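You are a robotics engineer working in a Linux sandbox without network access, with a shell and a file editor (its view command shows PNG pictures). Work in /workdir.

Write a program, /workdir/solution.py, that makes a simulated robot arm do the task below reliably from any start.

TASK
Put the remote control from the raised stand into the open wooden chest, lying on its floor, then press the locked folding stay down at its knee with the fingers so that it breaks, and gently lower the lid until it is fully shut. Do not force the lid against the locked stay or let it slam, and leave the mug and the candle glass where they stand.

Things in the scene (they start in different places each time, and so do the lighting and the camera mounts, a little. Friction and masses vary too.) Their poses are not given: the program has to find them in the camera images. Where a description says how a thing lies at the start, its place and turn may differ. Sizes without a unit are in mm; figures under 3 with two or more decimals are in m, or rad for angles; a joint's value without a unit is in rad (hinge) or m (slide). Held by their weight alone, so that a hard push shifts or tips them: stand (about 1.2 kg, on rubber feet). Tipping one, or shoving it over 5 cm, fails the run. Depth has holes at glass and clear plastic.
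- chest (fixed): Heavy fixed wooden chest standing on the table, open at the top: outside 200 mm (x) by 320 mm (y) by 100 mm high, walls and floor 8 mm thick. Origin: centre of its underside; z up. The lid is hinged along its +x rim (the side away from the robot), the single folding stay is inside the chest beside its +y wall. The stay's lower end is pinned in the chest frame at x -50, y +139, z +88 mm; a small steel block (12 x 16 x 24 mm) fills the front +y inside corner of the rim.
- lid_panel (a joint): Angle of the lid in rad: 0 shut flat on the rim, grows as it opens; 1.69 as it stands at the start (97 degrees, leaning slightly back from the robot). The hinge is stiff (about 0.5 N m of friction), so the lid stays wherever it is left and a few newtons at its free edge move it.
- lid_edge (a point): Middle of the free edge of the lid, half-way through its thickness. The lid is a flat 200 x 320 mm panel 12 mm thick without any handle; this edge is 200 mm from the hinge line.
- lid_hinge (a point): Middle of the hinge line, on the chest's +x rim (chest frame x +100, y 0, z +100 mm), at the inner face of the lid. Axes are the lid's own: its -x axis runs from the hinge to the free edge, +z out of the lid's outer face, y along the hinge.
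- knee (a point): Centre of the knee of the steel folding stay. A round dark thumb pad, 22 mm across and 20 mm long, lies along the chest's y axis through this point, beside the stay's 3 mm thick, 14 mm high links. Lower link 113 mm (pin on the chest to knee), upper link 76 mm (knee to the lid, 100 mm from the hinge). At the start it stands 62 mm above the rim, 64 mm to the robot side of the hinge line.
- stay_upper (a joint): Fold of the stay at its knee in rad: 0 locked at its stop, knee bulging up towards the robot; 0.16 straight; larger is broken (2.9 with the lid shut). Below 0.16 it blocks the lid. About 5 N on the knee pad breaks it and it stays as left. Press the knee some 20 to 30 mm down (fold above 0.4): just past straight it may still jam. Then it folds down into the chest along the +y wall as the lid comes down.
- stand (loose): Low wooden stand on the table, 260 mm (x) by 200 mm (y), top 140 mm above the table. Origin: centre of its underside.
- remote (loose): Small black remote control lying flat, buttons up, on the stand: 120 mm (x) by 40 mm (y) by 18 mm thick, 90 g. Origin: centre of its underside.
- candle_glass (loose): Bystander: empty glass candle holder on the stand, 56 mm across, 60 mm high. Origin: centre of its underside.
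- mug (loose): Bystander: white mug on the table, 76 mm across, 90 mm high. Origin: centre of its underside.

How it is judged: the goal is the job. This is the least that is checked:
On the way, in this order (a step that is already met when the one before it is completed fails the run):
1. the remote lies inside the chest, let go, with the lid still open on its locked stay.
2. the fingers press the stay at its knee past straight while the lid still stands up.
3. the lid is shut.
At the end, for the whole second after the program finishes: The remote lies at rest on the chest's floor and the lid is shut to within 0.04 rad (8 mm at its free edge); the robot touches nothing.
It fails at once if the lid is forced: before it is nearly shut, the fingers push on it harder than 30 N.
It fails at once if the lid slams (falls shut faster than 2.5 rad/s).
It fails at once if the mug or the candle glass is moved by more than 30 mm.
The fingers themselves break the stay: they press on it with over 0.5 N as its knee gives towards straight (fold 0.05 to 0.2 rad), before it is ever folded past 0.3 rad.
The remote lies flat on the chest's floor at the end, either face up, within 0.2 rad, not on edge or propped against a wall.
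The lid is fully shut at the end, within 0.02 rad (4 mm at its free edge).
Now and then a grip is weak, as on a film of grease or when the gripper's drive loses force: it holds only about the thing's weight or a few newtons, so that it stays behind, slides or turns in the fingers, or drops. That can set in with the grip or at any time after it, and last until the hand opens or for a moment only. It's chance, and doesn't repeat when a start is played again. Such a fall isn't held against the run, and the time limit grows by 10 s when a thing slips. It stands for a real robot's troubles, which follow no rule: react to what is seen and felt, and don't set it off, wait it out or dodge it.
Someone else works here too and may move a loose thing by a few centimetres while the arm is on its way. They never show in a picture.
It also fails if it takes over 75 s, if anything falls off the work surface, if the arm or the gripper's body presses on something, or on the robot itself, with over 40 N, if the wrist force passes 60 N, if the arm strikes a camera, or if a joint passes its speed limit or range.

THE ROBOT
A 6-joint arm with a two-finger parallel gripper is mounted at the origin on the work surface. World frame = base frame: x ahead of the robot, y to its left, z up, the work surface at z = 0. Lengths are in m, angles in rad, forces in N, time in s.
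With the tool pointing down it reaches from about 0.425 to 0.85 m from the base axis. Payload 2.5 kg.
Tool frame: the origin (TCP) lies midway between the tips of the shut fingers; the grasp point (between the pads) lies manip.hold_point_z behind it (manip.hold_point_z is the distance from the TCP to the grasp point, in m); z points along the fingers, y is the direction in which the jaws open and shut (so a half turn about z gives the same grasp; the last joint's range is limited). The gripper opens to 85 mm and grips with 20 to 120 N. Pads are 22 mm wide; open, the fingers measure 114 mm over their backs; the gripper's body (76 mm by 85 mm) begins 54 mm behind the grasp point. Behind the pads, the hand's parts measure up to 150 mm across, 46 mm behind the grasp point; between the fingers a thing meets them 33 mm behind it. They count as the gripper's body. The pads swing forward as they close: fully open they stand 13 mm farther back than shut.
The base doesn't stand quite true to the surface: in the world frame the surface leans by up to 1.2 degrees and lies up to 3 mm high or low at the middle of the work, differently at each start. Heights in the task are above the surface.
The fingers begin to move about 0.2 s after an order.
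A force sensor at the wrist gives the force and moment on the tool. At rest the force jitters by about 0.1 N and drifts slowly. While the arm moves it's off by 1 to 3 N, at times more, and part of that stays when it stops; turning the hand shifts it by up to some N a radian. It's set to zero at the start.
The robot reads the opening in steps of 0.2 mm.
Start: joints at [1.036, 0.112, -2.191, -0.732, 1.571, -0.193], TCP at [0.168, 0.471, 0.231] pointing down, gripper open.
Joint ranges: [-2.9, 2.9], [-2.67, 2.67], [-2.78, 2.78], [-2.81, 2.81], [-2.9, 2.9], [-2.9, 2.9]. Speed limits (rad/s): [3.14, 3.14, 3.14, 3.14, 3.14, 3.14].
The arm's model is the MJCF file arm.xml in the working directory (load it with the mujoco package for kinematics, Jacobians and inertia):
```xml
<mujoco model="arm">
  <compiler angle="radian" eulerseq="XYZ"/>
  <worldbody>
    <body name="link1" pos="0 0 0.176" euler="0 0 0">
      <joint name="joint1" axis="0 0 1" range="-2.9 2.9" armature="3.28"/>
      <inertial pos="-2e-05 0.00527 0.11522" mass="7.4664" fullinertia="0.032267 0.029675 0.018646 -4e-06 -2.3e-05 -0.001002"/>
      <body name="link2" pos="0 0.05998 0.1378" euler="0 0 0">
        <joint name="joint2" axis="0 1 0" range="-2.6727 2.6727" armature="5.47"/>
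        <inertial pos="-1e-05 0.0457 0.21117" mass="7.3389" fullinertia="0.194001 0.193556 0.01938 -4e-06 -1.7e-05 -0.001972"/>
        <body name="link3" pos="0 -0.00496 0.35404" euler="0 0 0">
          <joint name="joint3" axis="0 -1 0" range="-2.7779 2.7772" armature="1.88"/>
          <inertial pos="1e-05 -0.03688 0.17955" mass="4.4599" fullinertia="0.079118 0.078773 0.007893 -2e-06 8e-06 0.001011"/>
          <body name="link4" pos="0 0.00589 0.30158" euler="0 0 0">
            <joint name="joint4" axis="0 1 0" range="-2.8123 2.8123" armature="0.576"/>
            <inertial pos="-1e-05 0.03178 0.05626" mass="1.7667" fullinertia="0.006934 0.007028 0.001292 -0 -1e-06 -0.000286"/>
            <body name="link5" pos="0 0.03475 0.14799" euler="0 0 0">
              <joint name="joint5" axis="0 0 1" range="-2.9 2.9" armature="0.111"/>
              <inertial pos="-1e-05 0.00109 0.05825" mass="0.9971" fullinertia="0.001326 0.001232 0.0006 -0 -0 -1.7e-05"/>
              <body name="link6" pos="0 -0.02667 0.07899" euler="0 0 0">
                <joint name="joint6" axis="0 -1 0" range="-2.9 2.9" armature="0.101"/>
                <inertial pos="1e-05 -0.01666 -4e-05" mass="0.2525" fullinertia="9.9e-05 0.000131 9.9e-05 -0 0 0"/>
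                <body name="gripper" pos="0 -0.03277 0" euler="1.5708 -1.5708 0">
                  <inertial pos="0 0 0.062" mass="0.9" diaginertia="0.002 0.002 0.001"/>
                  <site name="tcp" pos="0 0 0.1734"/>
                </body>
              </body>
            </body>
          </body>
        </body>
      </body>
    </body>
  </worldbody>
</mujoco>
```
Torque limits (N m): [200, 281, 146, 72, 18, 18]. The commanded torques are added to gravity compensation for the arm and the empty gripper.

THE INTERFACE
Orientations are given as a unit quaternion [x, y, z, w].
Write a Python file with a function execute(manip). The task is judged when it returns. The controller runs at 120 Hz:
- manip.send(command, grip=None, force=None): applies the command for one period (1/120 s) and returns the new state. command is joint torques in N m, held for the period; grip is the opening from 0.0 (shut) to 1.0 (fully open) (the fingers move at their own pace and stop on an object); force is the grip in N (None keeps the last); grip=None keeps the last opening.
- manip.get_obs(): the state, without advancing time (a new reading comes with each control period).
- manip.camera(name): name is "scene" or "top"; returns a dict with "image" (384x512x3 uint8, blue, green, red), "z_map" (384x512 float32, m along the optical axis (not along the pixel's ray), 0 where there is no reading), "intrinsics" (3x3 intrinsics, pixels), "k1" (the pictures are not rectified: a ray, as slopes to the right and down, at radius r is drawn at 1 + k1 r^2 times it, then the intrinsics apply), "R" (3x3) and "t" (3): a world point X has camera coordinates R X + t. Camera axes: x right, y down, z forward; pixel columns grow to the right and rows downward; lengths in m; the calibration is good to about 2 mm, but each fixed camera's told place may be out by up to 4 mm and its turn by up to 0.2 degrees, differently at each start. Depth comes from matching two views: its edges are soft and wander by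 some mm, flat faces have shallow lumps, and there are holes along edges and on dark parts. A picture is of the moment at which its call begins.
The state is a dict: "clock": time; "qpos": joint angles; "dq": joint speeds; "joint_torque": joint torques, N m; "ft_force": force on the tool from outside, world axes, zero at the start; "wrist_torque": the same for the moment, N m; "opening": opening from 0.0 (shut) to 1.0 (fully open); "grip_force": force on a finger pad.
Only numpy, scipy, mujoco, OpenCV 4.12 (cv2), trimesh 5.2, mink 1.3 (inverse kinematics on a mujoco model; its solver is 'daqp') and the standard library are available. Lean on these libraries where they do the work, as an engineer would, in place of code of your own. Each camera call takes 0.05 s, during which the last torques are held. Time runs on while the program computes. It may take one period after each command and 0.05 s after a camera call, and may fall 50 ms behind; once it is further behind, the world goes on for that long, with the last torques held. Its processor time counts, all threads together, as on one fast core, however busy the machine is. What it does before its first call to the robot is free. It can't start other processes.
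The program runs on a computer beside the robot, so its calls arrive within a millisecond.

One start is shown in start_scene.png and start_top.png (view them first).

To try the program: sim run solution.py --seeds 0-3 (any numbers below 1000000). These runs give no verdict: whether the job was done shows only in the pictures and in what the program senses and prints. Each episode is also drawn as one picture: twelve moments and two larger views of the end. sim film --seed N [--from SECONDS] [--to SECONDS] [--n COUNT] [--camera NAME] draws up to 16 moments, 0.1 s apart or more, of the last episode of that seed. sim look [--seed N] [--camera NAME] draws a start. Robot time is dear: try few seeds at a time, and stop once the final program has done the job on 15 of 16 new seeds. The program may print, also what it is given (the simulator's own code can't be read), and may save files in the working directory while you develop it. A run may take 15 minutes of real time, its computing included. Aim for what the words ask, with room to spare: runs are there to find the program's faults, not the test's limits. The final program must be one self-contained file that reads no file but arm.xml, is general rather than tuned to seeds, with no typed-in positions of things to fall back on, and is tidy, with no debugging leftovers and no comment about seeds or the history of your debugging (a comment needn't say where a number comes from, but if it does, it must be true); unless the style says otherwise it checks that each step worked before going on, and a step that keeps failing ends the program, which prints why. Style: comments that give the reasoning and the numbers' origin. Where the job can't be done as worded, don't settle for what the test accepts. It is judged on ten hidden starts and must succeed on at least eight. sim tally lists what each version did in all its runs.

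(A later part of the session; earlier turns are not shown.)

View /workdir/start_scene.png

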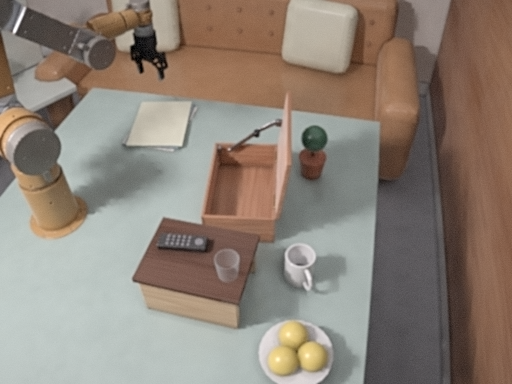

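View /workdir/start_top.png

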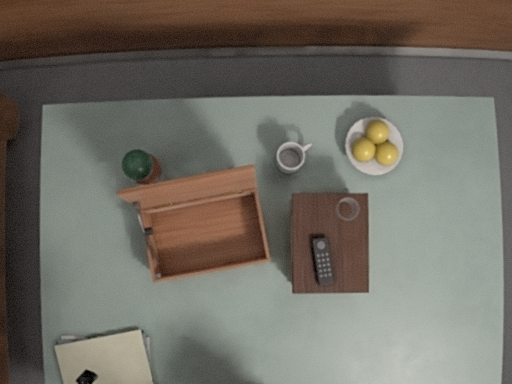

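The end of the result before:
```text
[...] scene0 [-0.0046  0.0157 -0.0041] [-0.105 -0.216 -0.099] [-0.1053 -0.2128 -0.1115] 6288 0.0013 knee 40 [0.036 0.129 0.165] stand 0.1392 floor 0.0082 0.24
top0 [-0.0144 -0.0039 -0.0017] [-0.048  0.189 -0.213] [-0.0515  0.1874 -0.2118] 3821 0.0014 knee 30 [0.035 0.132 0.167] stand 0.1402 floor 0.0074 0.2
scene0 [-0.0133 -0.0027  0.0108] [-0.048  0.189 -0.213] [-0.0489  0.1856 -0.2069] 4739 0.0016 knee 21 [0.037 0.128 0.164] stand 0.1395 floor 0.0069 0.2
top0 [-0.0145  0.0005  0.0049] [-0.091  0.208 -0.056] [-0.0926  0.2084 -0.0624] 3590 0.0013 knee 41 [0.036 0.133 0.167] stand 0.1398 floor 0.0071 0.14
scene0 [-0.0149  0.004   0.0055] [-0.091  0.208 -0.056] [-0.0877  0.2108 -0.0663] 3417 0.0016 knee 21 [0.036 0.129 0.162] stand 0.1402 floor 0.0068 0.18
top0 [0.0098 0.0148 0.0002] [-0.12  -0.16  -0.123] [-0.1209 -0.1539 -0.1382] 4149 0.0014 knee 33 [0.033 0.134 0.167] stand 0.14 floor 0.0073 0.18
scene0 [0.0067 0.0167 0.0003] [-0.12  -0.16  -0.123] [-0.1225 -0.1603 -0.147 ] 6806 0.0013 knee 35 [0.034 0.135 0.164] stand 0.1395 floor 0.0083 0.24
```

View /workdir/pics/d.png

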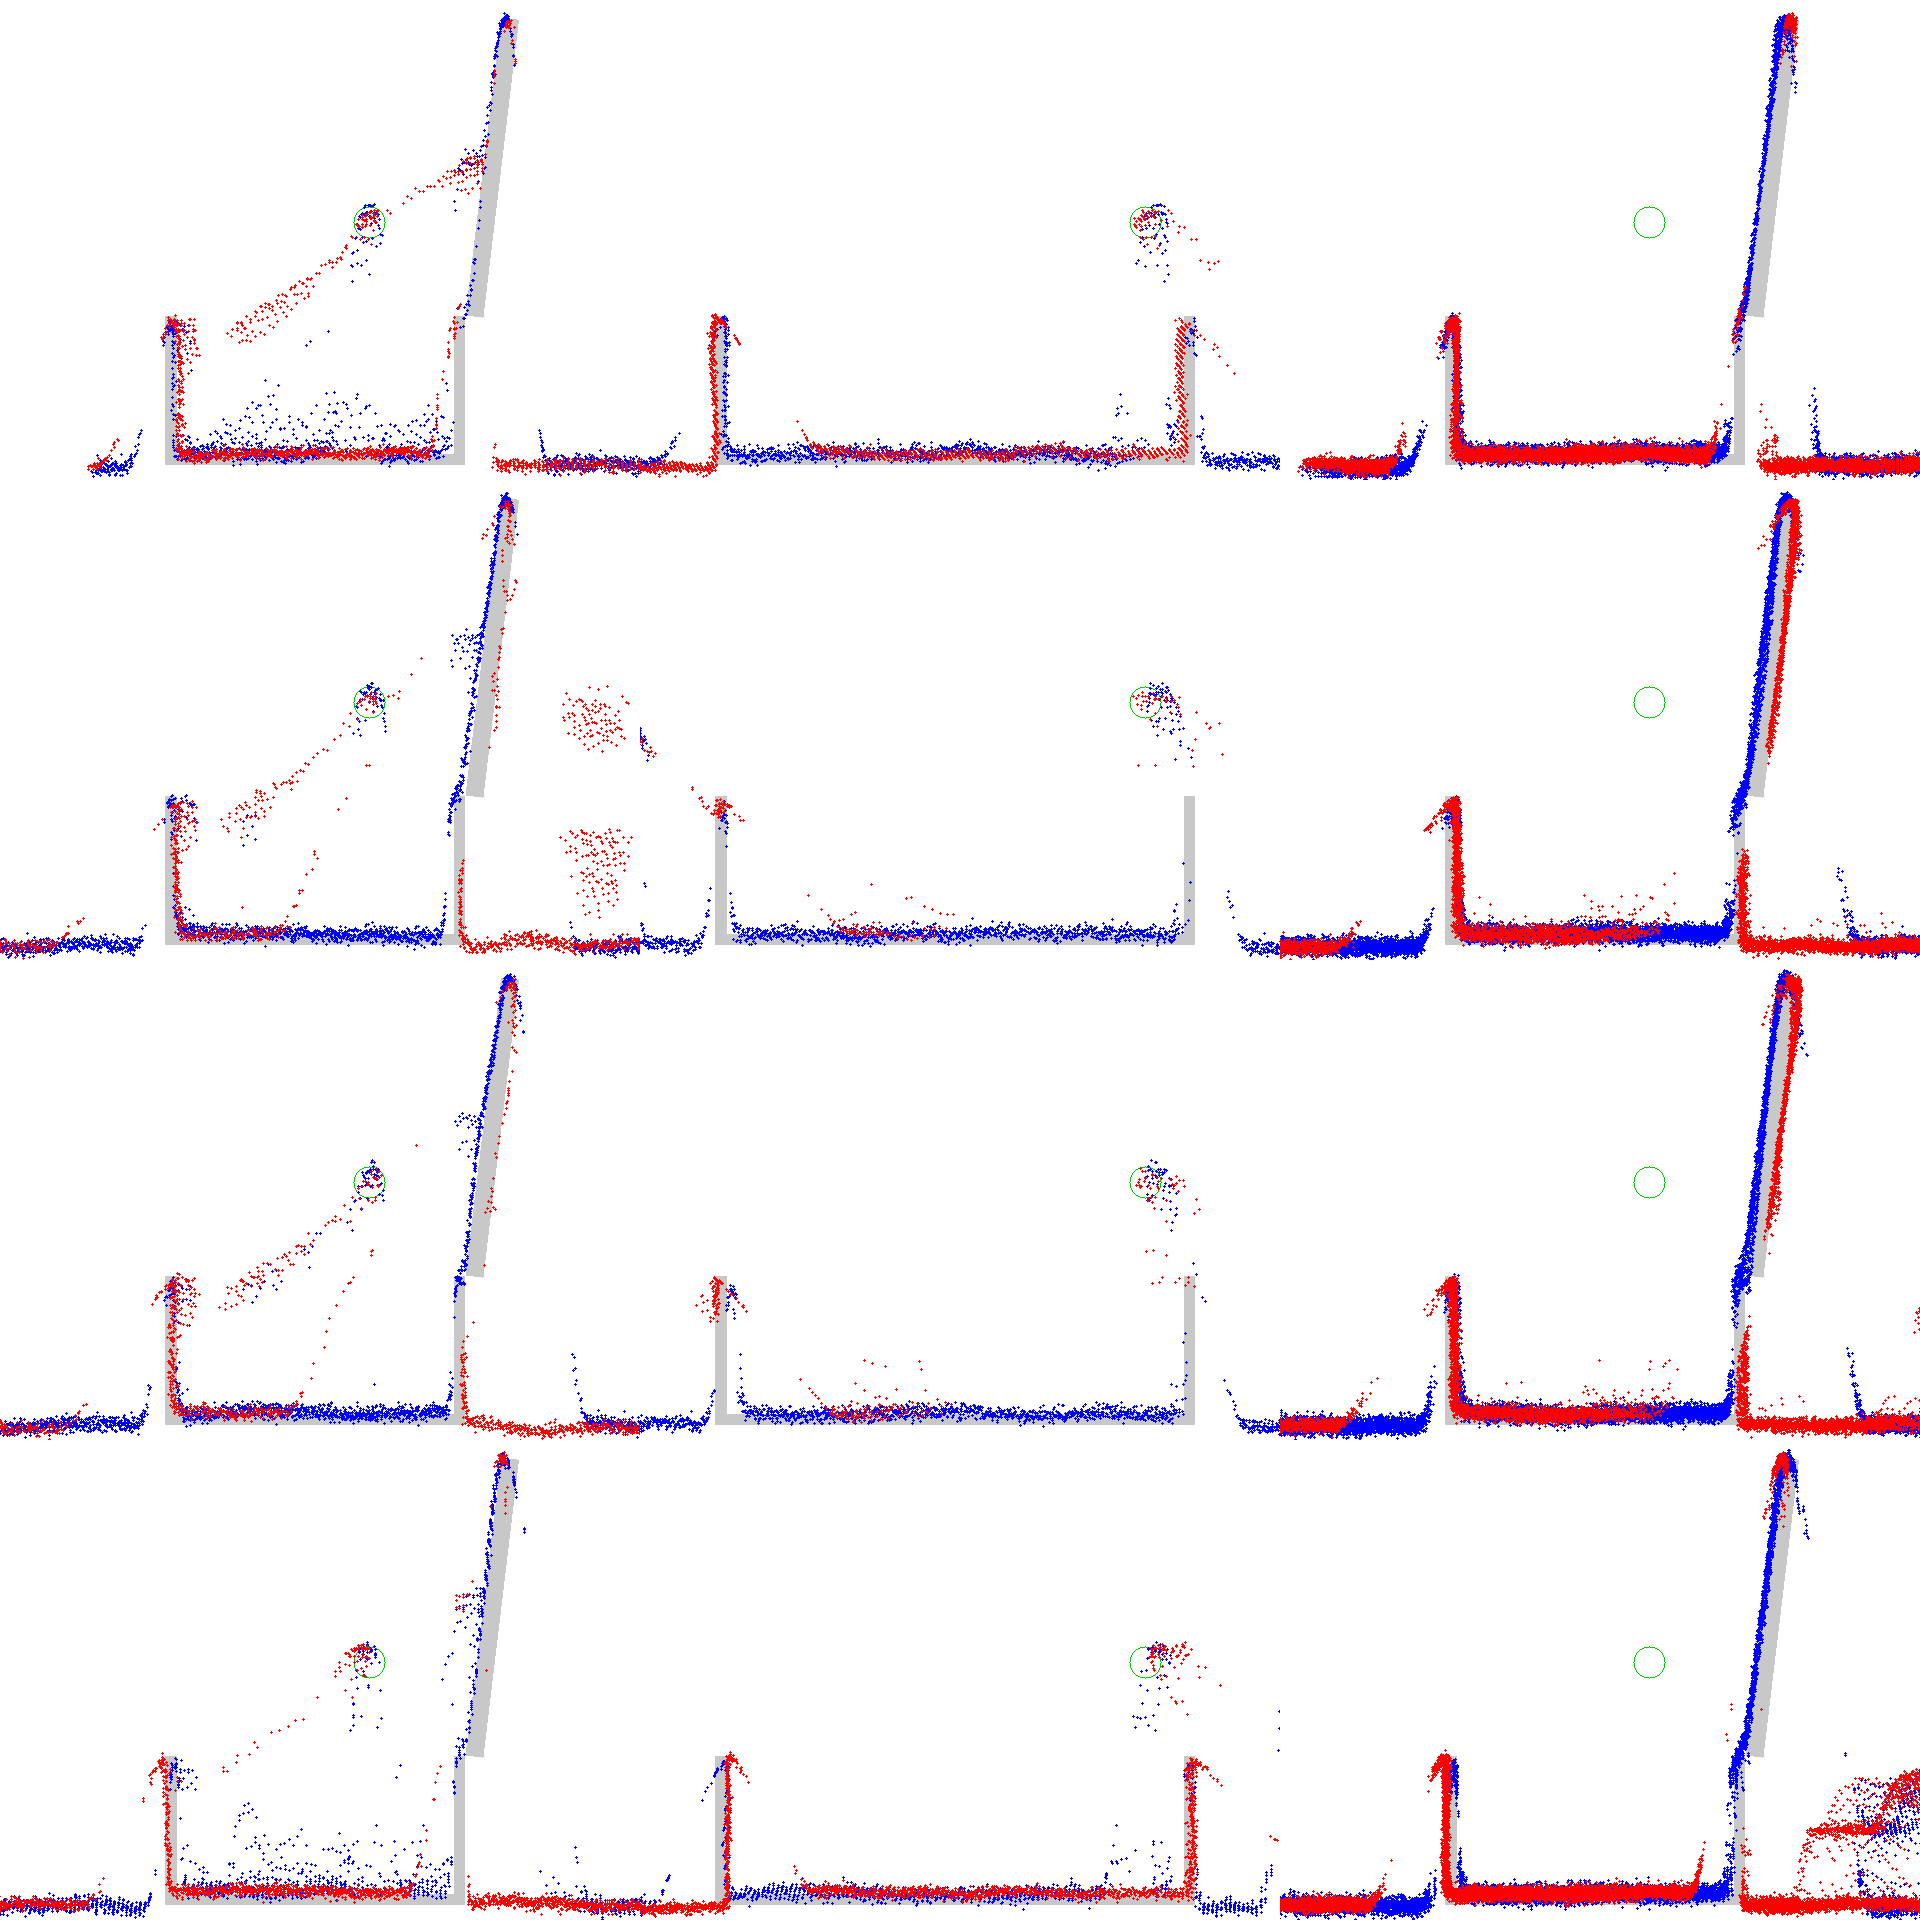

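```bash
cd /workdir; cat > dev/k.py <<'E'
import mujoco,mink,numpy as np,time,scipy,pickle,glob,cv2
np.set_printoptions(precision=3,suppress=True)
print(scipy.__version__,mujoco.__version__)
m=mujoco.MjModel.from_xml_path('arm.xml');c=mink.Configuration(m)
for q in([1.036,0.112,-2.191,-0.732,1.571,-0.193],[0,0.112,-2.191,-0.732,1.571,0],[0,0.112,-2.191,-0.732,1.571,0.3]):
    c.update(np.array(q));print(c.get_transform_frame_to_world('tcp','site').as_matrix())
d=mujoco.MjData(m);d.qpos[:]=q;mujoco.mj_forward(m,d)
print(mujoco.mj_fullM.__doc__, mujoco.mj_rne.__doc__)
t=mink.FrameTask('tcp','site',1,.3);t.set_target_from_configuration(c);L=[mink.ConfigurationLimit(m)]
t0=time.time()
for i in range(200): c.integrate_inplace(mink.solve_ik(c,[t],1/120,'daqp',1e-6,limits=L),1/120)
print((time.time()-t0)/200)
for f in sorted(glob.glob('data/cap_*')):
  D=pickle.load(open(f,'rb'))
  for n in('top0','scene0'):
    c=D[n];v,u=np.mgrid[:384,:512]
    r=cv2.undistortPoints(np.stack([u,v],-1).reshape(-1,1,2).astype('f4'),c['intrinsics'],np.array([c['k1'],0,0,0])).reshape(384,512,2)
    z=c['z_map'];P=(np.dstack([r*z[...,None],z])-c['t'])@c['R'];I=cv2.blur(c['image'],(3,3)).astype(float);w=(I[...,2]-I[...,0])/(I[...,2]+I[...,0]+1)
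    roi=(P[...,0]>.35)&(P[...,0]<.75)&(abs(P[...,1])<.42)&(z>0)
    s=cv2.morphologyEx((roi&(abs(P[...,2]-.15)<.025)).astype('u1'),cv2.MORPH_OPEN,np.ones((15,15)))>0
    h=np.median(P[s,2]);rem=cv2.erode((s&(P[...,2]>h+.011)).astype('u1'),np.ones((3,3)))>0
    ch=roi&(P[...,2]>.03)&(P[...,2]<.11)
    print(n,'remote',np.percentile(w[rem],[5,50,95]),I[rem].mean(0),'stand',np.percentile(w[s&~rem],[10,50]),'chest',np.percentile(w[ch],[5,20,50]))
E
python dev/k.py
```

```text
1.16.1 3.10.0
[[ 0.335  0.942 -0.     0.168]
 [ 0.942 -0.335 -0.     0.471]
 [-0.    -0.    -1.     0.231]
 [ 0.     0.     0.     1.   ]]
[[ 1.    -0.    -0.     0.491]
 [-0.    -1.     0.     0.096]
 [-0.    -0.    -1.     0.231]
 [ 0.     0.     0.     1.   ]]
[[ 0.955 -0.296 -0.     0.491]
 [-0.296 -0.955  0.     0.096]
 [-0.    -0.    -1.     0.231]
 [ 0.     0.     0.     1.   ]]
mj_fullM(m: mujoco._structs.MjModel, d: mujoco._structs.MjData, dst: typing.Annotated[numpy.typing.NDArray[numpy.float64], "[m, n]", "flags.writeable", "flags.c_contiguous"]) -> None

Convert sparse inertia matrix into full (i.e. dense) matrix.
 mj_rne(m: mujoco._structs.MjModel, d: mujoco._structs.MjData, flg_acc: typing.SupportsInt | typing.SupportsIndex, result: typing.Annotated[numpy.typing.NDArray[numpy.float64], "[m, 1]", "flags.writeable"]) -> None

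RNE: compute M(qpos)*qacc + C(qpos,qvel); flg_acc=0 removes inertial term.

0.00021767377853393555
top0 remote [0.022 0.041 0.079] [76.154 79.129 82.844] stand [0.164 0.186] chest [0.049 0.099 0.283]
scene0 remote [0.003 0.007 0.017] [195.945 195.263 198.839] stand [0.02  0.029] chest [0.021 0.148 0.206]
top0 remote [0.028 0.042 0.079] [76.929 79.334 84.016] stand [0.204 0.23 ] chest [0.044 0.109 0.247]
scene0 remote [0.004 0.012 0.049] [89.741 89.747 92.624] stand [0.137 0.165] chest [0.02  0.155 0.226]
top0 remote [0.021 0.037 0.088] [82.135 84.934 89.239] stand [0.212 0.241] chest [0.049 0.124 0.231]
scene0 remote [-0.008  0.005  0.041] [ 99.969  99.48  101.383] stand [0.124 0.16 ] chest [0.015 0.116 0.181]
top0 remote [0.026 0.039 0.082] [62.712 64.453 68.198] stand [0.204 0.235] chest [0.077 0.146 0.219]
scene0 remote [0.006 0.015 0.056] [74.123 74.581 77.038] stand [0.085 0.204] chest [0.049 0.129 0.21 ]
top0 remote [0.02  0.031 0.064] [81.239 83.891 86.788] stand [0.183 0.226] chest [0.033 0.099 0.23 ]
scene0 remote [0.004 0.009 0.026] [108.131 108.113 110.554] stand [0.095 0.134] chest [0.018 0.109 0.178]
top0 remote [0.027 0.04  0.071] [88.148 90.719 95.828] stand [0.184 0.214] chest [0.047 0.132 0.245]
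scene0 remote [0.    0.015 0.051] [90.275 90.    93.361] stand [0.132 0.153] chest [0.017 0.111 0.181]
top0 remote [0.021 0.038 0.066] [89.494 92.844 96.85 ] stand [0.142 0.177] chest [0.041 0.113 0.234]
scene0 remote [-0.006  0.005  0.033] [110.272 109.57  111.942] stand [0.139 0.176] chest [0.026 0.146 0.215]
top0 remote [0.017 0.03  0.08 ] [75.166 76.966 80.512] stand [0.221 0.261] chest [0.04  0.084 0.221]
scene0 remote [0.005 0.016 0.05 ] [90.812 92.216 94.538] stand [0.123 0.196] chest [0.025 0.088 0.177]
```

```bash
cd /workdir; cat > solution.py <<'E'
"""Put the remote into the chest, break the lid's stay at its knee and shut the lid.

The chest is fixed, so it is located once and everything afterwards, seeing and moving, is
done in its frame: origin at the centre of its underside, x towards the hinge, z up from the
table. That also takes care of the table's lean.

Sizes of things and of the hand are from the task description unless a comment says
otherwise. Speeds, margins and thresholds are design choices. Units: m, rad, N, s.
"""
from collections import deque
from dataclasses import dataclass
from itertools import product

import cv2
import mink
import mujoco
import numpy as np
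from scipy import ndimage
from scipy.optimize import least_squares
from scipy.spatial.transform import RigidTransform, Rotation

DT = 1 / 120
CAMERAS = ("top", "scene")
UP = np.array([0.0, 0.0, 1.0])

# The things.
CHEST_HALF = np.array([0.100, 0.160])
RIM, WALL = 0.100, 0.008
HINGE = np.array([0.100, 0.0, 0.100])
LID_LENGTH, LID_THICKNESS, LID_OPEN = 0.200, 0.012, 1.69
STAY_PIN = np.array([-0.050, 0.139, 0.088])
LOWER_LINK, PAD_RADIUS = 0.113, 0.011
PAD_Y = 0.130  # middle of the thumb pad, as measured in the depth images
# The knee is described by the lower link's slope. Locked, it stands 74 mm above its pin and
# 86 mm behind it. A fold of 0.4 rad, the least that counts as broken, is 20 mm further down.
KNEE_LOCKED = np.arctan2(0.074, 0.086)
KNEE_BROKEN = KNEE_LOCKED - 0.020 / LOWER_LINK
STAND_TOP = 0.140
REMOTE_HALF = np.array([0.060, 0.020, 0.009])
GLASS_RADIUS, GLASS_HEIGHT = 0.028, 0.060

# The hand.
MAX_OPENING = 0.085
PAD_HALF_WIDTH = 0.011
GRIP_FORCE = 50.0  # ample for 90 g, and it keeps the remote from pivoting between the pads

# Heights of the TCP.
TRAVEL_Z = 0.36  # 60 mm over the open lid's edge
CARRY_Z = 0.225  # 25 mm over the glass and the stay; no higher, so that a fall stays short

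# Forces. The wrist sensor is off by up to 3 N while the arm moves.
TOUCH = 6.0  # twice that error
BUMP = 20.0  # ends any move; well under the limits of 30 N (lid) and 40 N (hand's body)

DROP_SPOT = np.array([0.0, -0.030])  # middle of the chest, but away from the stay


class Setback(Exception):
    """A step did not work; it may be tried again after a fresh look."""


class GiveUp(Exception):
    """The job cannot be finished."""


# ---------------------------------------------------------------------------- geometry

def pose(position, rotation=None):
    return RigidTransform.from_components(
        position, Rotation.identity() if rotation is None else rotation)


def shifted(transform, offset):
    return pose(transform.translation + offset, transform.rotation)


def at_height(transform, z):
    return shifted(transform, UP * (z - transform.translation[2]))


def into(frame, points):
    """Coordinates of the points in the given frame."""
    return (points - frame.translation) @ frame.rotation.as_matrix()


def hand_down(yaw=0.0, lean=0.0, roll=0.0):
    """Fingers down with the jaws along y; lean > 0 points them towards the hinge side."""
    return Rotation.from_euler("ZYX", [yaw, -lean, np.pi + roll])


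def box_distance(points, half):
    """Signed distance to a box centred on the origin."""
    excess = np.abs(points) - half
    return np.linalg.norm(np.maximum(excess, 0), axis=-1) + np.minimum(excess.max(axis=-1), 0)


def box_points(frame, half, step=0.008):
    """A grid of points that fills a box."""
    axes = [np.linspace(-h, h, int(2 * h / step) + 2) for h in half]
    return frame.apply(np.stack(np.meshgrid(*axes), axis=-1).reshape(-1, 3))


def chest_boards(lid_angle):
    """The four walls and the lid, each as (pose, half sizes)."""
    hx, hy = CHEST_HALF
    boards = []
    for side in (-1, 1):
        boards.append((pose([side * (hx - WALL / 2), 0, RIM / 2]), (WALL / 2, hy, RIM / 2)))
        boards.append((pose([0, side * (hy - WALL / 2), RIM / 2]), (hx, WALL / 2, RIM / 2)))
    boards.append((lid_frame(lid_angle) * pose([-LID_LENGTH / 2, 0, LID_THICKNESS / 2]),
                   (LID_LENGTH / 2, hy, LID_THICKNESS / 2)))
    return boards


def lid_frame(angle):
    return pose(HINGE, Rotation.from_euler("y", angle))


def knee_position(slope):
    return np.array([STAY_PIN[0] + LOWER_LINK * np.cos(slope), PAD_Y,
                     STAY_PIN[2] + LOWER_LINK * np.sin(slope)])


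def over_chest(points, margin=0.0):
    return np.all(np.abs(points[..., :2]) < CHEST_HALF + margin, axis=-1)


def pad_setback(opening):
    """How far the fingertips stand behind the TCP: 13 mm fully open, on a roughly round arc."""
    return 0.013 * (opening / MAX_OPENING) ** 2


def inside_hand(tips, opening, points, margin):
    """Which points lie in the hand's outline, or in the room it sweeps coming straight in.

    `tips` is the tool frame moved to the fingertips. The outline is taken on the large side.
    """
    x, y, z = into(tips, points).T
    back = opening / 2 + 0.0145  # 114 mm over the backs at 85 mm of opening
    half_y = np.interp(-z, [0.0, 0.030, 0.055], [back, back + 0.004, 0.075])
    half_x = np.interp(-z, [0.030, 0.035, 0.060, 0.065], [PAD_HALF_WIDTH, 0.020, 0.020, 0.040])
    return (z < 0) & (np.abs(x) < half_x + margin) & (np.abs(y) < half_y + margin)


# ---------------------------------------------------------------------------- the arm

class Arm:
    """Follows TCP paths: mink gives the joint reference, a PID with feedforward tracks it."""

    # About 22 rad/s and near critical damping for the inertias in arm.xml; the light wrist
    # joints are set faster so that friction leaves them no larger an error.
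    KP = np.array([3200.0, 4000.0, 1800.0, 600.0, 150.0, 100.0])
    KD = np.array([220.0, 280.0, 110.0, 34.0, 6.0, 4.5])
    KI = 4.0 * KP
    TORQUE_LIMIT = np.array([200.0, 281.0, 146.0, 72.0, 18.0, 18.0])
    JOINT_SPEED = 2.2  # 70 % of the limit

    def __init__(self, manip):
        self.manip = manip
        self.model = mujoco.MjModel.from_xml_path("arm.xml")
        self.model.opt.gravity[:] = 0  # the robot compensates gravity itself
        self.data = mujoco.MjData(self.model)
        self.reference = mink.Configuration(self.model)
        self.task = mink.FrameTask("tcp", "site", position_cost=1.0, orientation_cost=0.3)
        self.limits = [
            mink.ConfigurationLimit(self.model, min_distance_from_limits=0.08),
            mink.VelocityLimit(self.model, {f"joint{i}": self.JOINT_SPEED for i in range(1, 7)})]
        self.frame = RigidTransform.identity()  # the frame that poses and forces are given in
        self.state = manip.get_obs()
        self.reference.update(self.state["qpos"])
        self.speed = np.zeros(6)
        self.integral = np.zeros(6)
        self.torques = deque(maxlen=10)
        self.forces = deque([np.zeros(3)], maxlen=3)
        self.force_zero = np.zeros(3)
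        self.grip = 1.0

    @property
    def target(self):
        """The pose that the TCP is being held at."""
        world = self.reference.get_transform_frame_to_world("tcp", "site").as_matrix()
        return self.frame.inv() * RigidTransform.from_matrix(world)

    @property
    def position(self):
        """Where the TCP is by the encoders."""
        self.data.qpos[:] = self.state["qpos"]
        mujoco.mj_kinematics(self.model, self.data)
        return into(self.frame, self.data.site("tcp").xpos)

    @property
    def opening(self):
        return self.state["opening"] * MAX_OPENING

    @property
    def force(self):
        """Force on the tool since the last tare."""
        world = np.mean(self.forces, axis=0) - self.force_zero
        return world @ self.frame.rotation.as_matrix()

    def _ik_speed(self, configuration, goal, dt):
        self.task.set_target(mink.SE3.from_matrix((self.frame * goal).as_matrix()))
        return mink.solve_ik(configuration, [self.task], dt, "daqp", 1e-6, limits=self.limits)

    def step(self, goal=None):
        """One control period towards `goal`, or standing still."""
        q = self.reference.q
        speed = np.zeros(6) if goal is None else self._ik_speed(self.reference, goal, DT)
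        self.reference.integrate_inplace(speed, DT)
        # Clipped because a move that ends on contact stops within one period.
        acceleration = np.clip((speed - self.speed) / DT, -8.0, 8.0)
        mean_speed = (speed + self.speed) / 2
        self.speed = speed

        self.data.qpos[:], self.data.qvel[:], self.data.qacc[:] = q, mean_speed, acceleration
        mujoco.mj_inverse(self.model, self.data)
        error = q - self.state["qpos"]
        cap = 0.08 * self.TORQUE_LIMIT  # enough for friction, too little to wind up on contact
        self.integral = np.clip(self.integral + self.KI * error * DT, -cap, cap)
        torque = (self.data.qfrc_inverse + self.KP * error + self.integral
                  + self.KD * (mean_speed - self.state["dq"]))
        self._send(np.clip(torque, -self.TORQUE_LIMIT, self.TORQUE_LIMIT))

    def _send(self, torque):
        self.torques.append(torque)
        self.state = self.manip.send(torque, grip=self.grip, force=GRIP_FORCE)
        self.forces.append(self.state["ft_force"])

    def wait(self, seconds):
        for _ in range(round(seconds / DT)):
            self.step()

    def settle(self):
        """Come to rest and leave a noise-free torque on, to be held while we look and think."""
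        self.wait(0.25)
        self._send(np.mean(self.torques, axis=0))

    def tare(self):
        self.wait(0.15)
        self.force_zero = np.mean(self.forces, axis=0)

    def set_opening(self, width):
        """Order an opening; the fingers move while the arm does other things."""
        self.grip = width / MAX_OPENING

    def wait_for_fingers(self):
        self.wait(0.25)  # they start 0.2 s after an order
        for _ in range(25):
            before = self.opening
            self.wait(0.1)
            if abs(self.opening - before) < 0.0005:
                return

    def follow(self, path, seconds, until=None, even=False):
        """Follow path(0..1). Returns True if `until()` ended the move early.

        `even` keeps a constant speed between short ramps, for moves that end on contact.
        """
        phase = np.linspace(0, 1, round(max(seconds, 0.3) / DT) + 2)[1:-1]
        rate = np.sin(np.pi * phase) ** 2
        if even:
            rate = np.minimum(1.0, np.minimum(phase, 1 - phase) * seconds / 0.15)
        for s in np.cumsum(rate) / rate.sum():
            self.step(path(s))
            if until is not None and until():
                return True
            # Only force against the motion counts, so that backing off is always possible.
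            ahead = path(s + 1e-3).translation - path(s).translation
            if np.linalg.norm(self.force) > BUMP and self.force @ ahead < 0:
                raise Setback(f"bumped into something at {self.position.round(3)}")
        if np.linalg.norm(self.target.translation - path(1.0).translation) > 0.005:
            raise Setback(f"cannot reach {path(1.0).translation.round(3)}")
        return False

    def move(self, goal, speed=0.2, until=None, even=False):
        """Straight move at the given mean speed."""
        start = self.target
        travel = goal.translation - start.translation
        turn = (goal.rotation * start.rotation.inv()).as_rotvec()
        seconds = max(np.linalg.norm(travel) / speed, np.linalg.norm(turn) / 0.8) + 0.25
        return self.follow(
            lambda s: pose(start.translation + s * travel,
                           Rotation.from_rotvec(s * turn) * start.rotation),
            seconds, until, even)

    def swing(self, goal):
        """Long move on an arc round the base, which keeps the hand away from the shoulder."""
        ends = [self.frame * self.target, self.frame * goal]
        azimuth = [np.arctan2(end.translation[1], end.translation[0]) for end in ends]
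        first, last = [pose(np.zeros(3), Rotation.from_euler("z", -a)) * end
                       for a, end in zip(azimuth, ends)]
        travel = last.translation - first.translation
        turn = (last.rotation * first.rotation.inv()).as_rotvec()
        sweep = azimuth[1] - azimuth[0]
        back = self.frame.inv()

        def path(s):
            base = pose(np.zeros(3), Rotation.from_euler("z", azimuth[0] + s * sweep))
            return back * base * pose(first.translation + s * travel,
                                      Rotation.from_rotvec(s * turn) * first.rotation)

        self.follow(path, 0.35 + max(abs(sweep) / 0.7, np.linalg.norm(turn) / 0.8,
                                     np.linalg.norm(travel) / 0.25))

    def feel_for(self, goal, limit=TOUCH):
        """Creep towards `goal` until the tool meets something. Returns whether it did."""
        self.tare()
        direction = goal.translation - self.target.translation
        direction /= np.linalg.norm(direction)
        return self.move(goal, 0.025, lambda: -self.force @ direction > limit, even=True)

    def withdraw(self, distance, speed=0.15):
        """Back out along the fingers."""
        self.move(self.target * pose([0, 0, -distance]), speed)

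    def rise(self):
        if self.target.translation[2] < TRAVEL_Z - 0.01:
            self.move(at_height(self.target, TRAVEL_Z), 0.25)

    def park(self):
        """Go up and in towards the base, out of both cameras' view of chest and stand."""
        self.rise()
        azimuth = np.arctan2(self.frame.translation[1], self.frame.translation[0])
        spot = [0.37 * np.cos(azimuth), 0.37 * np.sin(azimuth), TRAVEL_Z + 0.02]
        self.swing(self.frame.inv() * pose(spot, hand_down(azimuth)))
        self.tare()


# ---------------------------------------------------------------------------- seeing

@dataclass
class View:
    """What the cameras show, in the chest's frame."""
    points: np.ndarray
    neutral: np.ndarray  # per point: its colour is not that of wood
    holes: np.ndarray  # top camera's rays without a reading, where they pass the glass's middle


class Eyes:
    """Both cameras, each registered to the chest, so their calibration errors drop out."""

    def __init__(self):
        self.rays = {}
        self.chest_in_camera = {}

    def _points(self, name, shot):
        """Camera-frame points for all pixels, and which of them can be trusted."""
        depth = shot["z_map"]
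        if name not in self.rays:
            rows, columns = np.indices(depth.shape, dtype=np.float32)
            slopes = cv2.undistortPoints(np.dstack([columns, rows]).reshape(-1, 1, 2),
                                         shot["intrinsics"], np.array([shot["k1"], 0, 0, 0]))
            self.rays[name] = np.dstack([slopes.reshape(*depth.shape, 2), np.ones_like(depth)])
        # Soft depth edges leave points hanging in the air. The limit lets the remote's own
        # step through: 18 mm, or 25 mm along the scene camera's slanting rays.
        window = np.ones((3, 3), np.uint8)
        step = cv2.dilate(depth, window) - cv2.erode(np.where(depth > 0, depth, 9), window)
        return self.rays[name] * depth[..., None], (depth > 0) & (step < 0.035)

    def find_chest(self, manip):
        """The chest's pose in the world: the mean of what the two cameras say."""
        shots = {name: manip.camera(name) for name in CAMERAS}
        estimates = []
        for name, shot in shots.items():
            points, good = self._points(name, shot)
            world_in_camera = pose(shot["t"], Rotation.from_matrix(shot["R"]))
            world = into(world_in_camera, points[good])
            # The arm's reach ahead of the base, which leaves out the arm at its start.
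            world = world[(world[:, 0] > 0.28) & (world[:, 0] < 0.9) & (np.abs(world[:, 1]) < 0.55)
                          & (world[:, 2] > -0.04) & (world[:, 2] < 0.34)]
            table = fit_table(world)
            local = into(table, world)
            guess = table.inv() * estimates[0] if estimates else guess_chest(local)
            eye = into(table, world_in_camera.inv().translation)
            estimates.append(table * fit_chest(local, eye, guess))
            self.chest_in_camera[name] = world_in_camera * estimates[-1]
        if np.linalg.norm(estimates[0].translation - estimates[1].translation) > 0.03:
            raise Setback("the cameras disagree about where the chest is")
        both = RigidTransform.concatenate(estimates)
        return pose(both.translation.mean(axis=0), both.rotation.mean())

    def look(self, arm):
        arm.settle()
        shots = {name: arm.manip.camera(name) for name in CAMERAS}
        clouds, colours = [], []
        for name, shot in shots.items():
            points, good = self._points(name, shot)
            cloud = into(self.chest_in_camera[name], points[good])
            near = box_distance(cloud - [0, 0, 0.15], (0.32, 0.60, 0.17)) < 0
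            blue, _, red = cv2.blur(shot["image"], (3, 3))[good][near].astype(float).T
            clouds.append(cloud[near])
            # Measured (red - blue) / (red + blue): remote under 0.09, wood mostly over 0.13.
            colours.append(red - blue < 0.11 * (red + blue))

        chest = self.chest_in_camera["top"]
        eye = chest.inv().translation
        rays = self.rays["top"][shots["top"]["z_map"] == 0] @ chest.rotation.as_matrix()
        holes = eye + rays * (STAND_TOP + GLASS_HEIGHT / 2 - eye[2]) / rays[:, 2:]
        return View(np.vstack(clouds), np.concatenate(colours), holes)


def fit_table(points):
    """A frame on the table top, as nearly parallel to the world's as its lean allows."""
    low = points[points[:, 2] < 0.025][::20]
    design = np.c_[low[:, :2], np.ones(len(low))]
    a, b, c = least_squares(lambda p: design @ p - low[:, 2], np.zeros(3),
                            loss="cauchy", f_scale=0.002).x
    return pose([0, 0, c], Rotation.align_vectors([-a, -b, 1], UP)[0])


def blobs(points, cell):
    """Split the points into touching groups, the largest first."""
    if len(points) == 0:
        return []
    cells = tuple(((points - points.min(axis=0)) / cell).astype(int).T)
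    grid = np.zeros([c.max() + 1 for c in cells], bool)
    grid[cells] = True
    labels = ndimage.label(grid, np.ones((3, 3, 3)))[0][cells]
    counts = np.bincount(labels)
    return [points[labels == k] for k in np.argsort(-counts) if counts[k] >= 20]


def footprint(points):
    """Tightest rectangle round the points from above: centre, long side's yaw, long, short."""
    centre, (w, h), degrees = cv2.minAreaRect(points[:, :2].astype(np.float32))
    return np.array(centre), np.radians(degrees + (90 if h > w else 0)), max(w, h), min(w, h)


def guess_chest(points):
    """Rough pose from the lid's free edge, the only long thing 0.3 m above the table."""
    edge_top = lid_frame(LID_OPEN).apply([-LID_LENGTH, 0, 0])
    for blob in blobs(points[np.abs(points[:, 2] - edge_top[2] + 0.02) < 0.03], 0.012):
        centre, along, length, _ = footprint(blob)
        if abs(length - 2 * CHEST_HALF[1]) < 0.05:
            turn = Rotation.from_euler("z", along % np.pi - np.pi / 2)  # hinge side away from us
            return pose([*centre, 0] - turn.apply([edge_top[0], 0, 0]), turn)
    raise Setback("no open lid in sight")


def fit_chest(points, eye, guess):
    """Refine the chest's place and turn on the table against its walls and lid."""
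    # Only faces turned to the camera: else an 8 mm wall may settle on its far face.
    faces = []
    for (board, half), axis, side in product(chest_boards(LID_OPEN), range(3), (-1, 1)):
        normal = side * np.eye(3)[axis]
        face = board * pose(normal * half)
        if into(guess * face, eye) @ normal > 0:
            faces.append((face, half * (1 - np.abs(normal))))

    def place(p):
        return guess * pose([p[0], p[1], 0], Rotation.from_euler("z", p[2]))

    def misfit(p):
        local = into(place(p), points)
        return np.min([box_distance(into(face, local), half) for face, half in faces], axis=0)

    points = points[(points[:, 2] > 0.025) & over_chest(into(guess, points), 0.05)]
    points = points[misfit(np.zeros(3)) < 0.02][::3]
    if len(points) < 200:
        raise Setback("too little of the chest in sight")
    fit = least_squares(misfit, np.zeros(3), loss="cauchy", f_scale=0.003, x_scale=[1, 1, 6],
                        ftol=1e-4)
    if np.median(fit.fun) > 0.004:  # good fits leave about 1.5 mm
        raise Setback("what looked like the chest does not fit its shape")
    return place(fit.x)


def find_stand(view):
    """The stand as a solid box: (pose, half sizes)."""
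    points = view.points
    level = points[(np.abs(points[:, 2] - STAND_TOP) < 0.005) & ~over_chest(points, 0.01)]
    tops = blobs(level, 0.005)
    if not tops or len(tops[0]) < 1500:
        raise Setback("no stand in sight")
    centre, yaw, length, width = footprint(tops[0])
    return (pose([*centre, STAND_TOP / 2], Rotation.from_euler("z", yaw)),
            np.array([length, width, STAND_TOP]) / 2)


def loose_points(view, boxes, clearance):
    """Which points belong neither to the table, the chest's floor nor any of the boxes."""
    points = view.points
    # Half the remote's thickness: four times the depth noise.
    loose = points[:, 2] > REMOTE_HALF[2] + WALL * over_chest(points)
    for frame, half in boxes:
        loose[loose] = box_distance(into(frame, points[loose]), half) > clearance
    return loose


def find_remote(view, stand):
    """Pose of the remote's centre (x along it, z through its thickness), however it lies."""
    loose = loose_points(view, [stand], 0.009) & loose_points(view, chest_boards(LID_OPEN), 0.004)
    best, best_error = None, 0.003  # true fits leave under 2 mm
    for blob in blobs(view.points[loose & view.neutral], 0.004):
        if not 150 < len(blob) < 2500:
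            continue
        middle = blob.mean(axis=0)
        along = np.linalg.svd(blob - middle, full_matrices=False)[2][0]
        ends = np.percentile((blob - middle) @ along, [1, 99])
        if not 0.085 < ends[1] - ends[0] < 0.145:
            continue
        middle += along * ends.mean()
        blob = blob[::2]
        face_up = Rotation.align_vectors([along, UP], np.eye(3)[[0, 2]], [np.inf, 1])[0]
        for roll in (0, np.pi / 2):  # flat or on edge; either way it lies under its points
            guess = pose(middle - 0.008 * UP, face_up * Rotation.from_euler("x", roll))

            def place(p):
                return guess * pose([0, *p[:2]], Rotation.from_rotvec(p[2:]))

            fit = least_squares(lambda p: box_distance(into(place(p), blob), REMOTE_HALF),
                                np.zeros(5), loss="soft_l1", f_scale=0.002, ftol=1e-3,
                                x_scale=[1, 1, 50, 20, 20], max_nfev=20)
            if np.abs(fit.fun).mean() < best_error:
                best, best_error = place(fit.x), np.abs(fit.fun).mean()
    if best is None:
        raise Setback("no remote in sight")
    return best


def find_obstacles(view, stand, remote):
    """Points on everything that the hand must keep clear of when it goes for the remote."""
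    boxes = chest_boards(LID_OPEN) + [stand]
    others = view.points[loose_points(view, boxes + [(remote, REMOTE_HALF)], 0.015)]
    stay_top = lid_frame(LID_OPEN).apply([-LID_LENGTH / 2, STAY_PIN[1], 0])
    parts = blobs(others, 0.005) + [box_points(*box) for box in boxes]
    parts += [np.linspace(STAY_PIN, stay_top, 50) + 0.010 * UP,
              box_points(pose(knee_position(KNEE_LOCKED)), np.full(3, PAD_RADIUS))]
    # The glass shows only as a ring of missing depth within the stand's outline.
    on_stand = np.all(np.abs(into(stand[0], view.holes)[:, :2]) < stand[1][:2] - 0.008, axis=1)
    for ring in blobs(view.holes[on_stand], 0.004)[:1]:
        parts.append(box_points(pose([*footprint(ring)[0], ring[0, 2]]),
                                (GLASS_RADIUS, GLASS_RADIUS, GLASS_HEIGHT / 2)))
    points = np.vstack(parts)
    return points[np.linalg.norm((points - remote.translation)[:, :2], axis=1) < 0.25]


def has_moved(view, remote, tips, opening):
    """Whether the remote sticks out of where it was, judged with the hand right above it."""
    top = box_points(remote, REMOTE_HALF)[:, 2].max()
    points = view.points[view.neutral & (np.abs(view.points[:, 2] - top) < 0.007)]
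    points = points[~inside_hand(tips, opening, points, 0.012)]
    distance = box_distance(into(remote, points), REMOTE_HALF)
    there = np.sum(distance < 0.007)
    beside = np.sum((distance > 0.007) & (distance < 0.035))
    print("   moved?", there, beside)
    return beside > 15 + 0.1 * there


def measure_knee(view):
    """Slope of the stay's lower link, from the thumb pad on its circle round the pin."""
    x, _, z = (view.points[np.abs(view.points[:, 1] - PAD_Y) < 0.015] - STAY_PIN).T
    slope = np.arctan2(z, x)
    on_circle = ((np.abs(np.hypot(x, z) - LOWER_LINK) < PAD_RADIUS + 0.003)
                 & (slope > -0.4) & (slope < KNEE_LOCKED + 0.2))
    if on_circle.sum() < 12:
        raise Setback("the stay's knee is not in sight")
    # The cameras see the pad's upper side, on average half a radius above its centre.
    return np.median(slope[on_circle]) - PAD_RADIUS / 2 / LOWER_LINK


def measure_lid(view):
    """The lid's angle, from the outer half of the panel."""
    x, _, z = (view.points[np.abs(view.points[:, 1]) < 0.10] - HINGE).T
    radius, bearing = np.hypot(x, z), np.arctan2(z, -x)
    panel = (radius > 0.11) & (radius < 0.18) & (bearing > -0.1) & (bearing < LID_OPEN + 0.2)
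    if panel.sum() < 50:
        raise Setback("the lid is not in sight")
    angle = np.median(bearing[panel])
    # Once it leans towards the robot the cameras see its outer face, not its inner one.
    return angle - (LID_THICKNESS / np.median(radius[panel]) if angle < 1.4 else 0.0)


# ---------------------------------------------------------------------------- the remote

@dataclass
class Grasp:
    tips: RigidTransform  # tool frame at the fingertips, level with the remote's underside
    width: float  # of the remote between the pads
    opening: float  # of the jaws on the way in


def lies_flat(remote):
    return abs(remote.rotation.apply(UP)[2]) > np.cos(0.17)


def is_stowed(remote):
    """Flat on the floor, and short of where the knee pad comes down when the lid shuts."""
    body = box_points(remote, REMOTE_HALF)
    under_stay = (body[:, 1] > PAD_Y - 0.015) & (body[:, 0] > 0.015) & (body[:, 0] < 0.075)
    return (over_chest(remote.translation) and lies_flat(remote) and not under_stay.any()
            and remote.translation[2] < WALL + REMOTE_HALF[2] + 0.006)


def wrist_friendly(arm, rotation):
    """Of a grasp and its half turn, the one whose x axis points away from the base."""
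    outwards = into(arm.frame, np.zeros(3)) * -1
    if rotation.apply([1, 0, 0]) @ outwards < 0:
        return rotation * Rotation.from_euler("z", np.pi)
    return rotation


def plan_grasp(arm, remote, obstacles):
    """A grasp from above across the remote, as near its middle as there is room, or None."""
    axes = remote.rotation.as_matrix().T
    across = 1 if abs(axes[1, 2]) < abs(axes[2, 2]) else 2  # the more level of its cross axes
    jaws = axes[across].copy()
    if abs(jaws[2]) < 0.17:  # so little roll is noise in the fit
        jaws[2] = 0
    rotation = wrist_friendly(
        arm, Rotation.align_vectors([jaws, -UP], np.eye(3)[1:], [np.inf, 1])[0])
    down = rotation.apply(UP)
    width = 2 * REMOTE_HALF[across]
    # From the centre line out through the underside, but no more than the pads' length in.
    depth = np.min(REMOTE_HALF / np.maximum(np.abs(axes @ down), 1e-6))
    depth = min(depth, 0.040 - depth)
    for spare, offset in product((0.030, 0.018), (0, 0.02, -0.02, 0.035, -0.035)):
        tips = pose(remote.translation + offset * axes[0] + depth * down, rotation)
        above_support = tips * pose([0, 0, -0.007])
        if not inside_hand(above_support, width + spare, obstacles, 0.004).any():
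            return Grasp(tips, width, width + spare)
    return None


def pick_up(arm, eyes, remote, grasp):
    """Grip the remote. Returns its pose in the tool frame."""
    def tcp_at(height):
        return grasp.tips * pose([0, 0, pad_setback(grasp.opening) - height])

    arm.set_opening(grasp.opening)
    arm.rise()
    arm.swing(at_height(tcp_at(0.10), TRAVEL_Z))
    if abs(grasp.tips.rotation.apply(UP)[2]) < 0.99:
        arm.move(tcp_at(0.10))
    # Someone may have moved it meanwhile: look before the fingers go beside it, and after.
    top = box_points(remote, REMOTE_HALF)[:, 2].max() - grasp.tips.translation[2]
    for height in (top + 0.025, 0.012):
        if arm.move(tcp_at(height), 0.2 if height > top else 0.05,
                    lambda: height < top and arm.force[2] > TOUCH):
            raise Setback("a finger landed on top of something")
        if has_moved(eyes.look(arm), remote, grasp.tips * pose([0, 0, -height]), grasp.opening):
            raise Setback("the remote has been moved")
        arm.tare()

    # The cameras give heights to some 5 mm, a lot on 18 mm, so feel for the support. Then
    # go up by what the pads will swing forward, and 2 mm more.
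    if arm.feel_for(tcp_at(-0.010)):
        print("   support at", arm.position - tcp_at(0).translation)
        arm.withdraw(pad_setback(grasp.opening) - pad_setback(grasp.width) + 0.003)
        lift = 0.002
    else:
        arm.move(tcp_at(0.004))
        lift = 0.0
    arm.set_opening(0.0)
    arm.wait_for_fingers()
    print("   width", arm.opening, arm.state["grip_force"])
    if abs(arm.opening - grasp.width) > 0.006:
        raise Setback(f"the fingers closed to {arm.opening * 1000:.0f} mm, not on the remote")
    return (grasp.tips * pose([0, 0, pad_setback(grasp.width) - lift])).inv() * remote


def lay_in_chest(arm, in_hand, width):
    """Carry the remote to the chest, lower it until it touches the floor and let go."""
    def lost():
        return arm.opening < width - 0.006

    def carry(goal, speed):
        if arm.move(goal, speed, lost):
            raise Setback("the remote slipped out of the fingers")

    # Lengthwise along x it has 32 mm to spare at each end and the hand's wide side has the
    # chest's length. If it is held on edge, a 35 degree roll (it stands only up to 24) makes
    # it settle on its face.
    rotation = hand_down(roll=0.6 if width < 2 * REMOTE_HALF[1] else 0.0)
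    body = box_points(pose(np.zeros(3), rotation) * in_hand, REMOTE_HALF)
    hang = -body[:, 2].min()
    down = pose([*(DROP_SPOT - body[:, :2].mean(axis=0)), WALL + hang], rotation)

    inside = over_chest(arm.target.translation)
    height = (RIM + 0.02 if inside else CARRY_Z) + hang
    carry(at_height(arm.target, max(height, arm.target.translation[2] + 0.02)), 0.15)
    if not inside:  # line up beside the chest first, so as to pass in front of the lid
        carry(pose([down.translation[0], arm.target.translation[1], height], rotation), 0.2)
    carry(at_height(down, height), 0.2)

    arm.tare()
    if not arm.move(shifted(down, 0.018 * UP), 0.12, lambda: lost() or arm.force[2] > TOUCH):
        if not arm.feel_for(shifted(down, -0.015 * UP)):
            raise Setback("did not feel the chest's floor")
    print("   floor at", arm.position - down.translation, arm.opening)
    if lost():
        raise Setback("the remote slipped out of the fingers")
    arm.move(shifted(arm.target, 0.001 * UP))


def let_go(arm):
    """Open just enough to free the remote, as there may be a wall close by."""
    if arm.grip == 0.0 and arm.opening > 0.010:
        arm.set_opening(min(arm.opening + 0.022, MAX_OPENING))
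        arm.wait_for_fingers()


def stow_remote(arm, eyes):
    """One go at the remote. Returns True if the cameras show it stowed already."""
    view = eyes.look(arm)
    stand = find_stand(view)
    remote = find_remote(view, stand)
    report(arm, f"remote seen at {remote.translation.round(3)}")
    print("   ", remote.rotation.as_euler("ZYX").round(2))
    if is_stowed(remote):
        return True
    obstacles = find_obstacles(view, stand, remote)
    grasp = plan_grasp(arm, remote, obstacles)
    if grasp is None:
        raise Setback("no room for the fingers")
    lay_in_chest(arm, pick_up(arm, eyes, remote, grasp), grasp.width)
    return False


# ---------------------------------------------------------------------------- stay and lid

def break_stay(arm, eyes):
    """One go at the knee. Returns True if the cameras show it broken already."""
    slope = measure_knee(eyes.look(arm))
    report(arm, f"knee seen {(KNEE_LOCKED - slope) * LOWER_LINK * 1000:.0f} mm down")
    if slope < KNEE_BROKEN:
        return True

    # The shut fingers lean 30 degrees: about square to the stay, so that their flat tips meet
    # the round pad, and with the hand's body well clear of the lid.
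    rotation = hand_down(lean=np.radians(30))

    def on_pad(travel):
        """TCP pose that holds the knee `travel` down its arc from the locked place."""
        return (pose(knee_position(KNEE_LOCKED - travel / LOWER_LINK), rotation)
                * pose([0, 0, -PAD_RADIUS]))

    arm.set_opening(0.0)
    above = on_pad(0) * pose([0, 0, -0.10])
    arm.swing(at_height(above, TRAVEL_Z))
    arm.move(above)
    arm.move(on_pad(0) * pose([0, 0, -0.015]), 0.12)
    arm.tare()
    arm.move(on_pad(0), 0.025, even=True)
    # 30 mm is the top of the advised range, so a few mm of height error still leave over 20.
    arm.follow(lambda s: on_pad(0.030 * s), 1.5, even=True)
    arm.withdraw(0.10)
    return False


def shut_lid(arm, eyes):
    """One go at the lid. Returns True if the cameras show it shut already."""
    angle = measure_lid(eyes.look(arm))
    report(arm, f"lid seen at {angle:.3f} rad")
    if angle < 0.02:
        return True

    # Push 25 mm from the free edge, for leverage with only the pads behind the lid, and on the
    # half farther from the base, where the elbow need not fold so tightly.
    side = -np.sign(into(arm.frame, np.zeros(3))[1])
    spot = [-LID_LENGTH + 0.025, 0.05 * side, LID_THICKNESS]

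    def on_lid(a):
        """TCP pose with the fingertips' near edge on the lid's outer face at angle a."""
        # Leaning in towards the end keeps the same edge in contact and the wrist farther out.
        rotation = hand_down(lean=-0.15 * np.clip(1 - a / LID_OPEN, 0, 1))
        return pose(lid_frame(a).apply(spot), rotation) * pose([PAD_HALF_WIDTH, 0, 0])

    # The hinge's friction holds the lid, so it goes only as fast as it is pushed: 0.35 rad/s
    # against the 2.5 of a slam. That takes about 3 N; much more means that the stay has jammed.
    start, nearly = angle + 0.14, 0.08
    arm.set_opening(0.0)
    arm.swing(at_height(on_lid(start), TRAVEL_Z))
    arm.move(shifted(on_lid(start), 0.05 * UP))
    arm.move(on_lid(start), 0.08)
    arm.tare()
    jammed = arm.follow(lambda s: on_lid(start + s * (nearly - start)), (start - nearly) / 0.35,
                        lambda: np.linalg.norm(arm.force) > 14.0, even=True)
    if jammed:
        arm.move(shifted(arm.target, 0.01 * arm.force / np.linalg.norm(arm.force)), 0.05)
        raise Setback("the lid resists")
    if not arm.move(shifted(on_lid(0), -0.012 * UP), 0.015, lambda: arm.force[2] > 12.0, even=True):
        raise Setback("did not feel the lid meet the rim")
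    print("   rim at", arm.position - on_lid(0).translation)
    arm.withdraw(0.03, 0.08)
    return False


# ---------------------------------------------------------------------------- the job

def report(arm, text):
    print(f"{arm.state['clock']:5.1f} s  {text}")


def achieve(arm, eyes, step, goes):
    """Repeat a step, each time from a fresh look, until the look shows that it has worked."""
    trouble = "it did not show in the cameras"
    for _ in range(goes + 1):
        try:
            if step(arm, eyes):
                return
        except Setback as setback:
            trouble = str(setback)
            report(arm, trouble)
        let_go(arm)
        arm.park()
    raise GiveUp(f"{step.__name__} keeps failing: {trouble}")


def execute(manip):
    eyes = Eyes()
    arm = Arm(manip)
    try:
        arm.settle()
        arm.frame = eyes.find_chest(manip)
        report(arm, f"chest seen at {arm.frame.translation.round(3)}")
        achieve(arm, eyes, stow_remote, 5)
        achieve(arm, eyes, break_stay, 3)
        achieve(arm, eyes, shut_lid, 3)
        report(arm, "done")
    except (Setback, GiveUp) as reason:
        report(arm, f"giving up: {reason}")
    arm.settle()
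E
cat > dev/off.py <<'E'
import sys;sys.path.insert(0,'.')
import pickle,glob,time,numpy as np,solution as S
np.set_printoptions(precision=4,suppress=True)
class M:
    def __init__(s,d): s.d=d;s.k='0'
    def camera(s,n): return s.d[n+s.k]
class A:
    def settle(s):pass
for f in sorted(glob.glob('data/cap_*')):
    m=M(pickle.load(open(f,'rb')));a=A();a.manip=m;e=S.Eyes();t=[time.process_time()]
    a.frame=e.find_chest(m);t.append(time.process_time());m.k='1'
    v=e.look(a);t.append(time.process_time());st=S.find_stand(v);r=S.find_remote(v,st);t.append(time.process_time())
    ob=S.find_obstacles(v,st,r);g=S.plan_grasp(a,r,ob);t.append(time.process_time())
    k=v.points[np.linalg.norm(v.points-(.036,.128,.168),axis=1)<.02]
    est=[S.pose(m.d[n+'0']['t'],S.Rotation.from_matrix(m.d[n+'0']['R'])).inv()*e.chest_in_camera[n] for n in S.CAMERAS]
    print(a.frame.translation,est[0].translation-est[1].translation,(est[0].inv()*est[1]).rotation.as_rotvec(),st[1]*2,np.diff(t))
    print('   remote',r.translation,r.rotation.as_euler('ZYX'),g and (g.opening,g.tips.translation-r.translation),'knee',round(S.KNEE_LOCKED-S.measure_knee(v),3),k.mean(0),'lid',round(S.measure_lid(v),3))
    S.has_moved(v,r,S.shifted(g.tips,.04*S.UP),.07)
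E
OMP_NUM_THREADS=1 python dev/off.py
```

```text
[ 0.471  -0.1615  0.0008] [-0.0018  0.0052  0.    ] [0.     0.     0.0008] [0.2561 0.2153 0.14  ] [0.7858 0.1825 0.3977 0.0891]
   remote [0.1206 0.3504 0.149 ] [ 2.7997 -0.0016  0.0537] (np.float64(0.07), array([ 0.   ,  0.   , -0.009])) knee 0.012 [0.0355 0.131  0.1659] lid 1.693
   moved? 1015 3
[0.5309 0.1723 0.0023] [0.0018 0.0005 0.    ] [0.     0.     0.0161] [0.2671 0.2034 0.14  ] [0.5435 0.1099 0.5847 0.1018]
   remote [ 0.0865 -0.2978  0.1496] [-3.1     0.0042  0.0946] (np.float64(0.07), array([ 0.   ,  0.   , -0.009])) knee 0.017 [0.0369 0.1337 0.1673] lid 1.704
   moved? 1152 0
[0.5502 0.1394 0.0051] [0.0033 0.0024 0.    ] [0.    0.    0.008] [0.2601 0.2013 0.14  ] [0.5458 0.1246 0.6217 0.0968]
   remote [ 0.0536 -0.2975  0.1517] [-2.5156  0.0017  0.0511] (np.float64(0.07), array([ 0.   ,  0.   , -0.009])) knee 0.037 [0.0386 0.1319 0.1658] lid 1.692
   moved? 1311 1
Traceback (most recent call last):
  File "/workdir/dev/off.py", line 12, in <module>
    v=e.look(a);t.append(time.process_time());st=S.find_stand(v);r=S.find_remote(v,st);t.append(time.process_time())
                                                                   ~~~~~~~~~~~~~^^^^^^
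  File "/workdir/solution.py", line 517, in find_remote
    raise Setback("no remote in sight")
solution.Setback: no remote in sight
```

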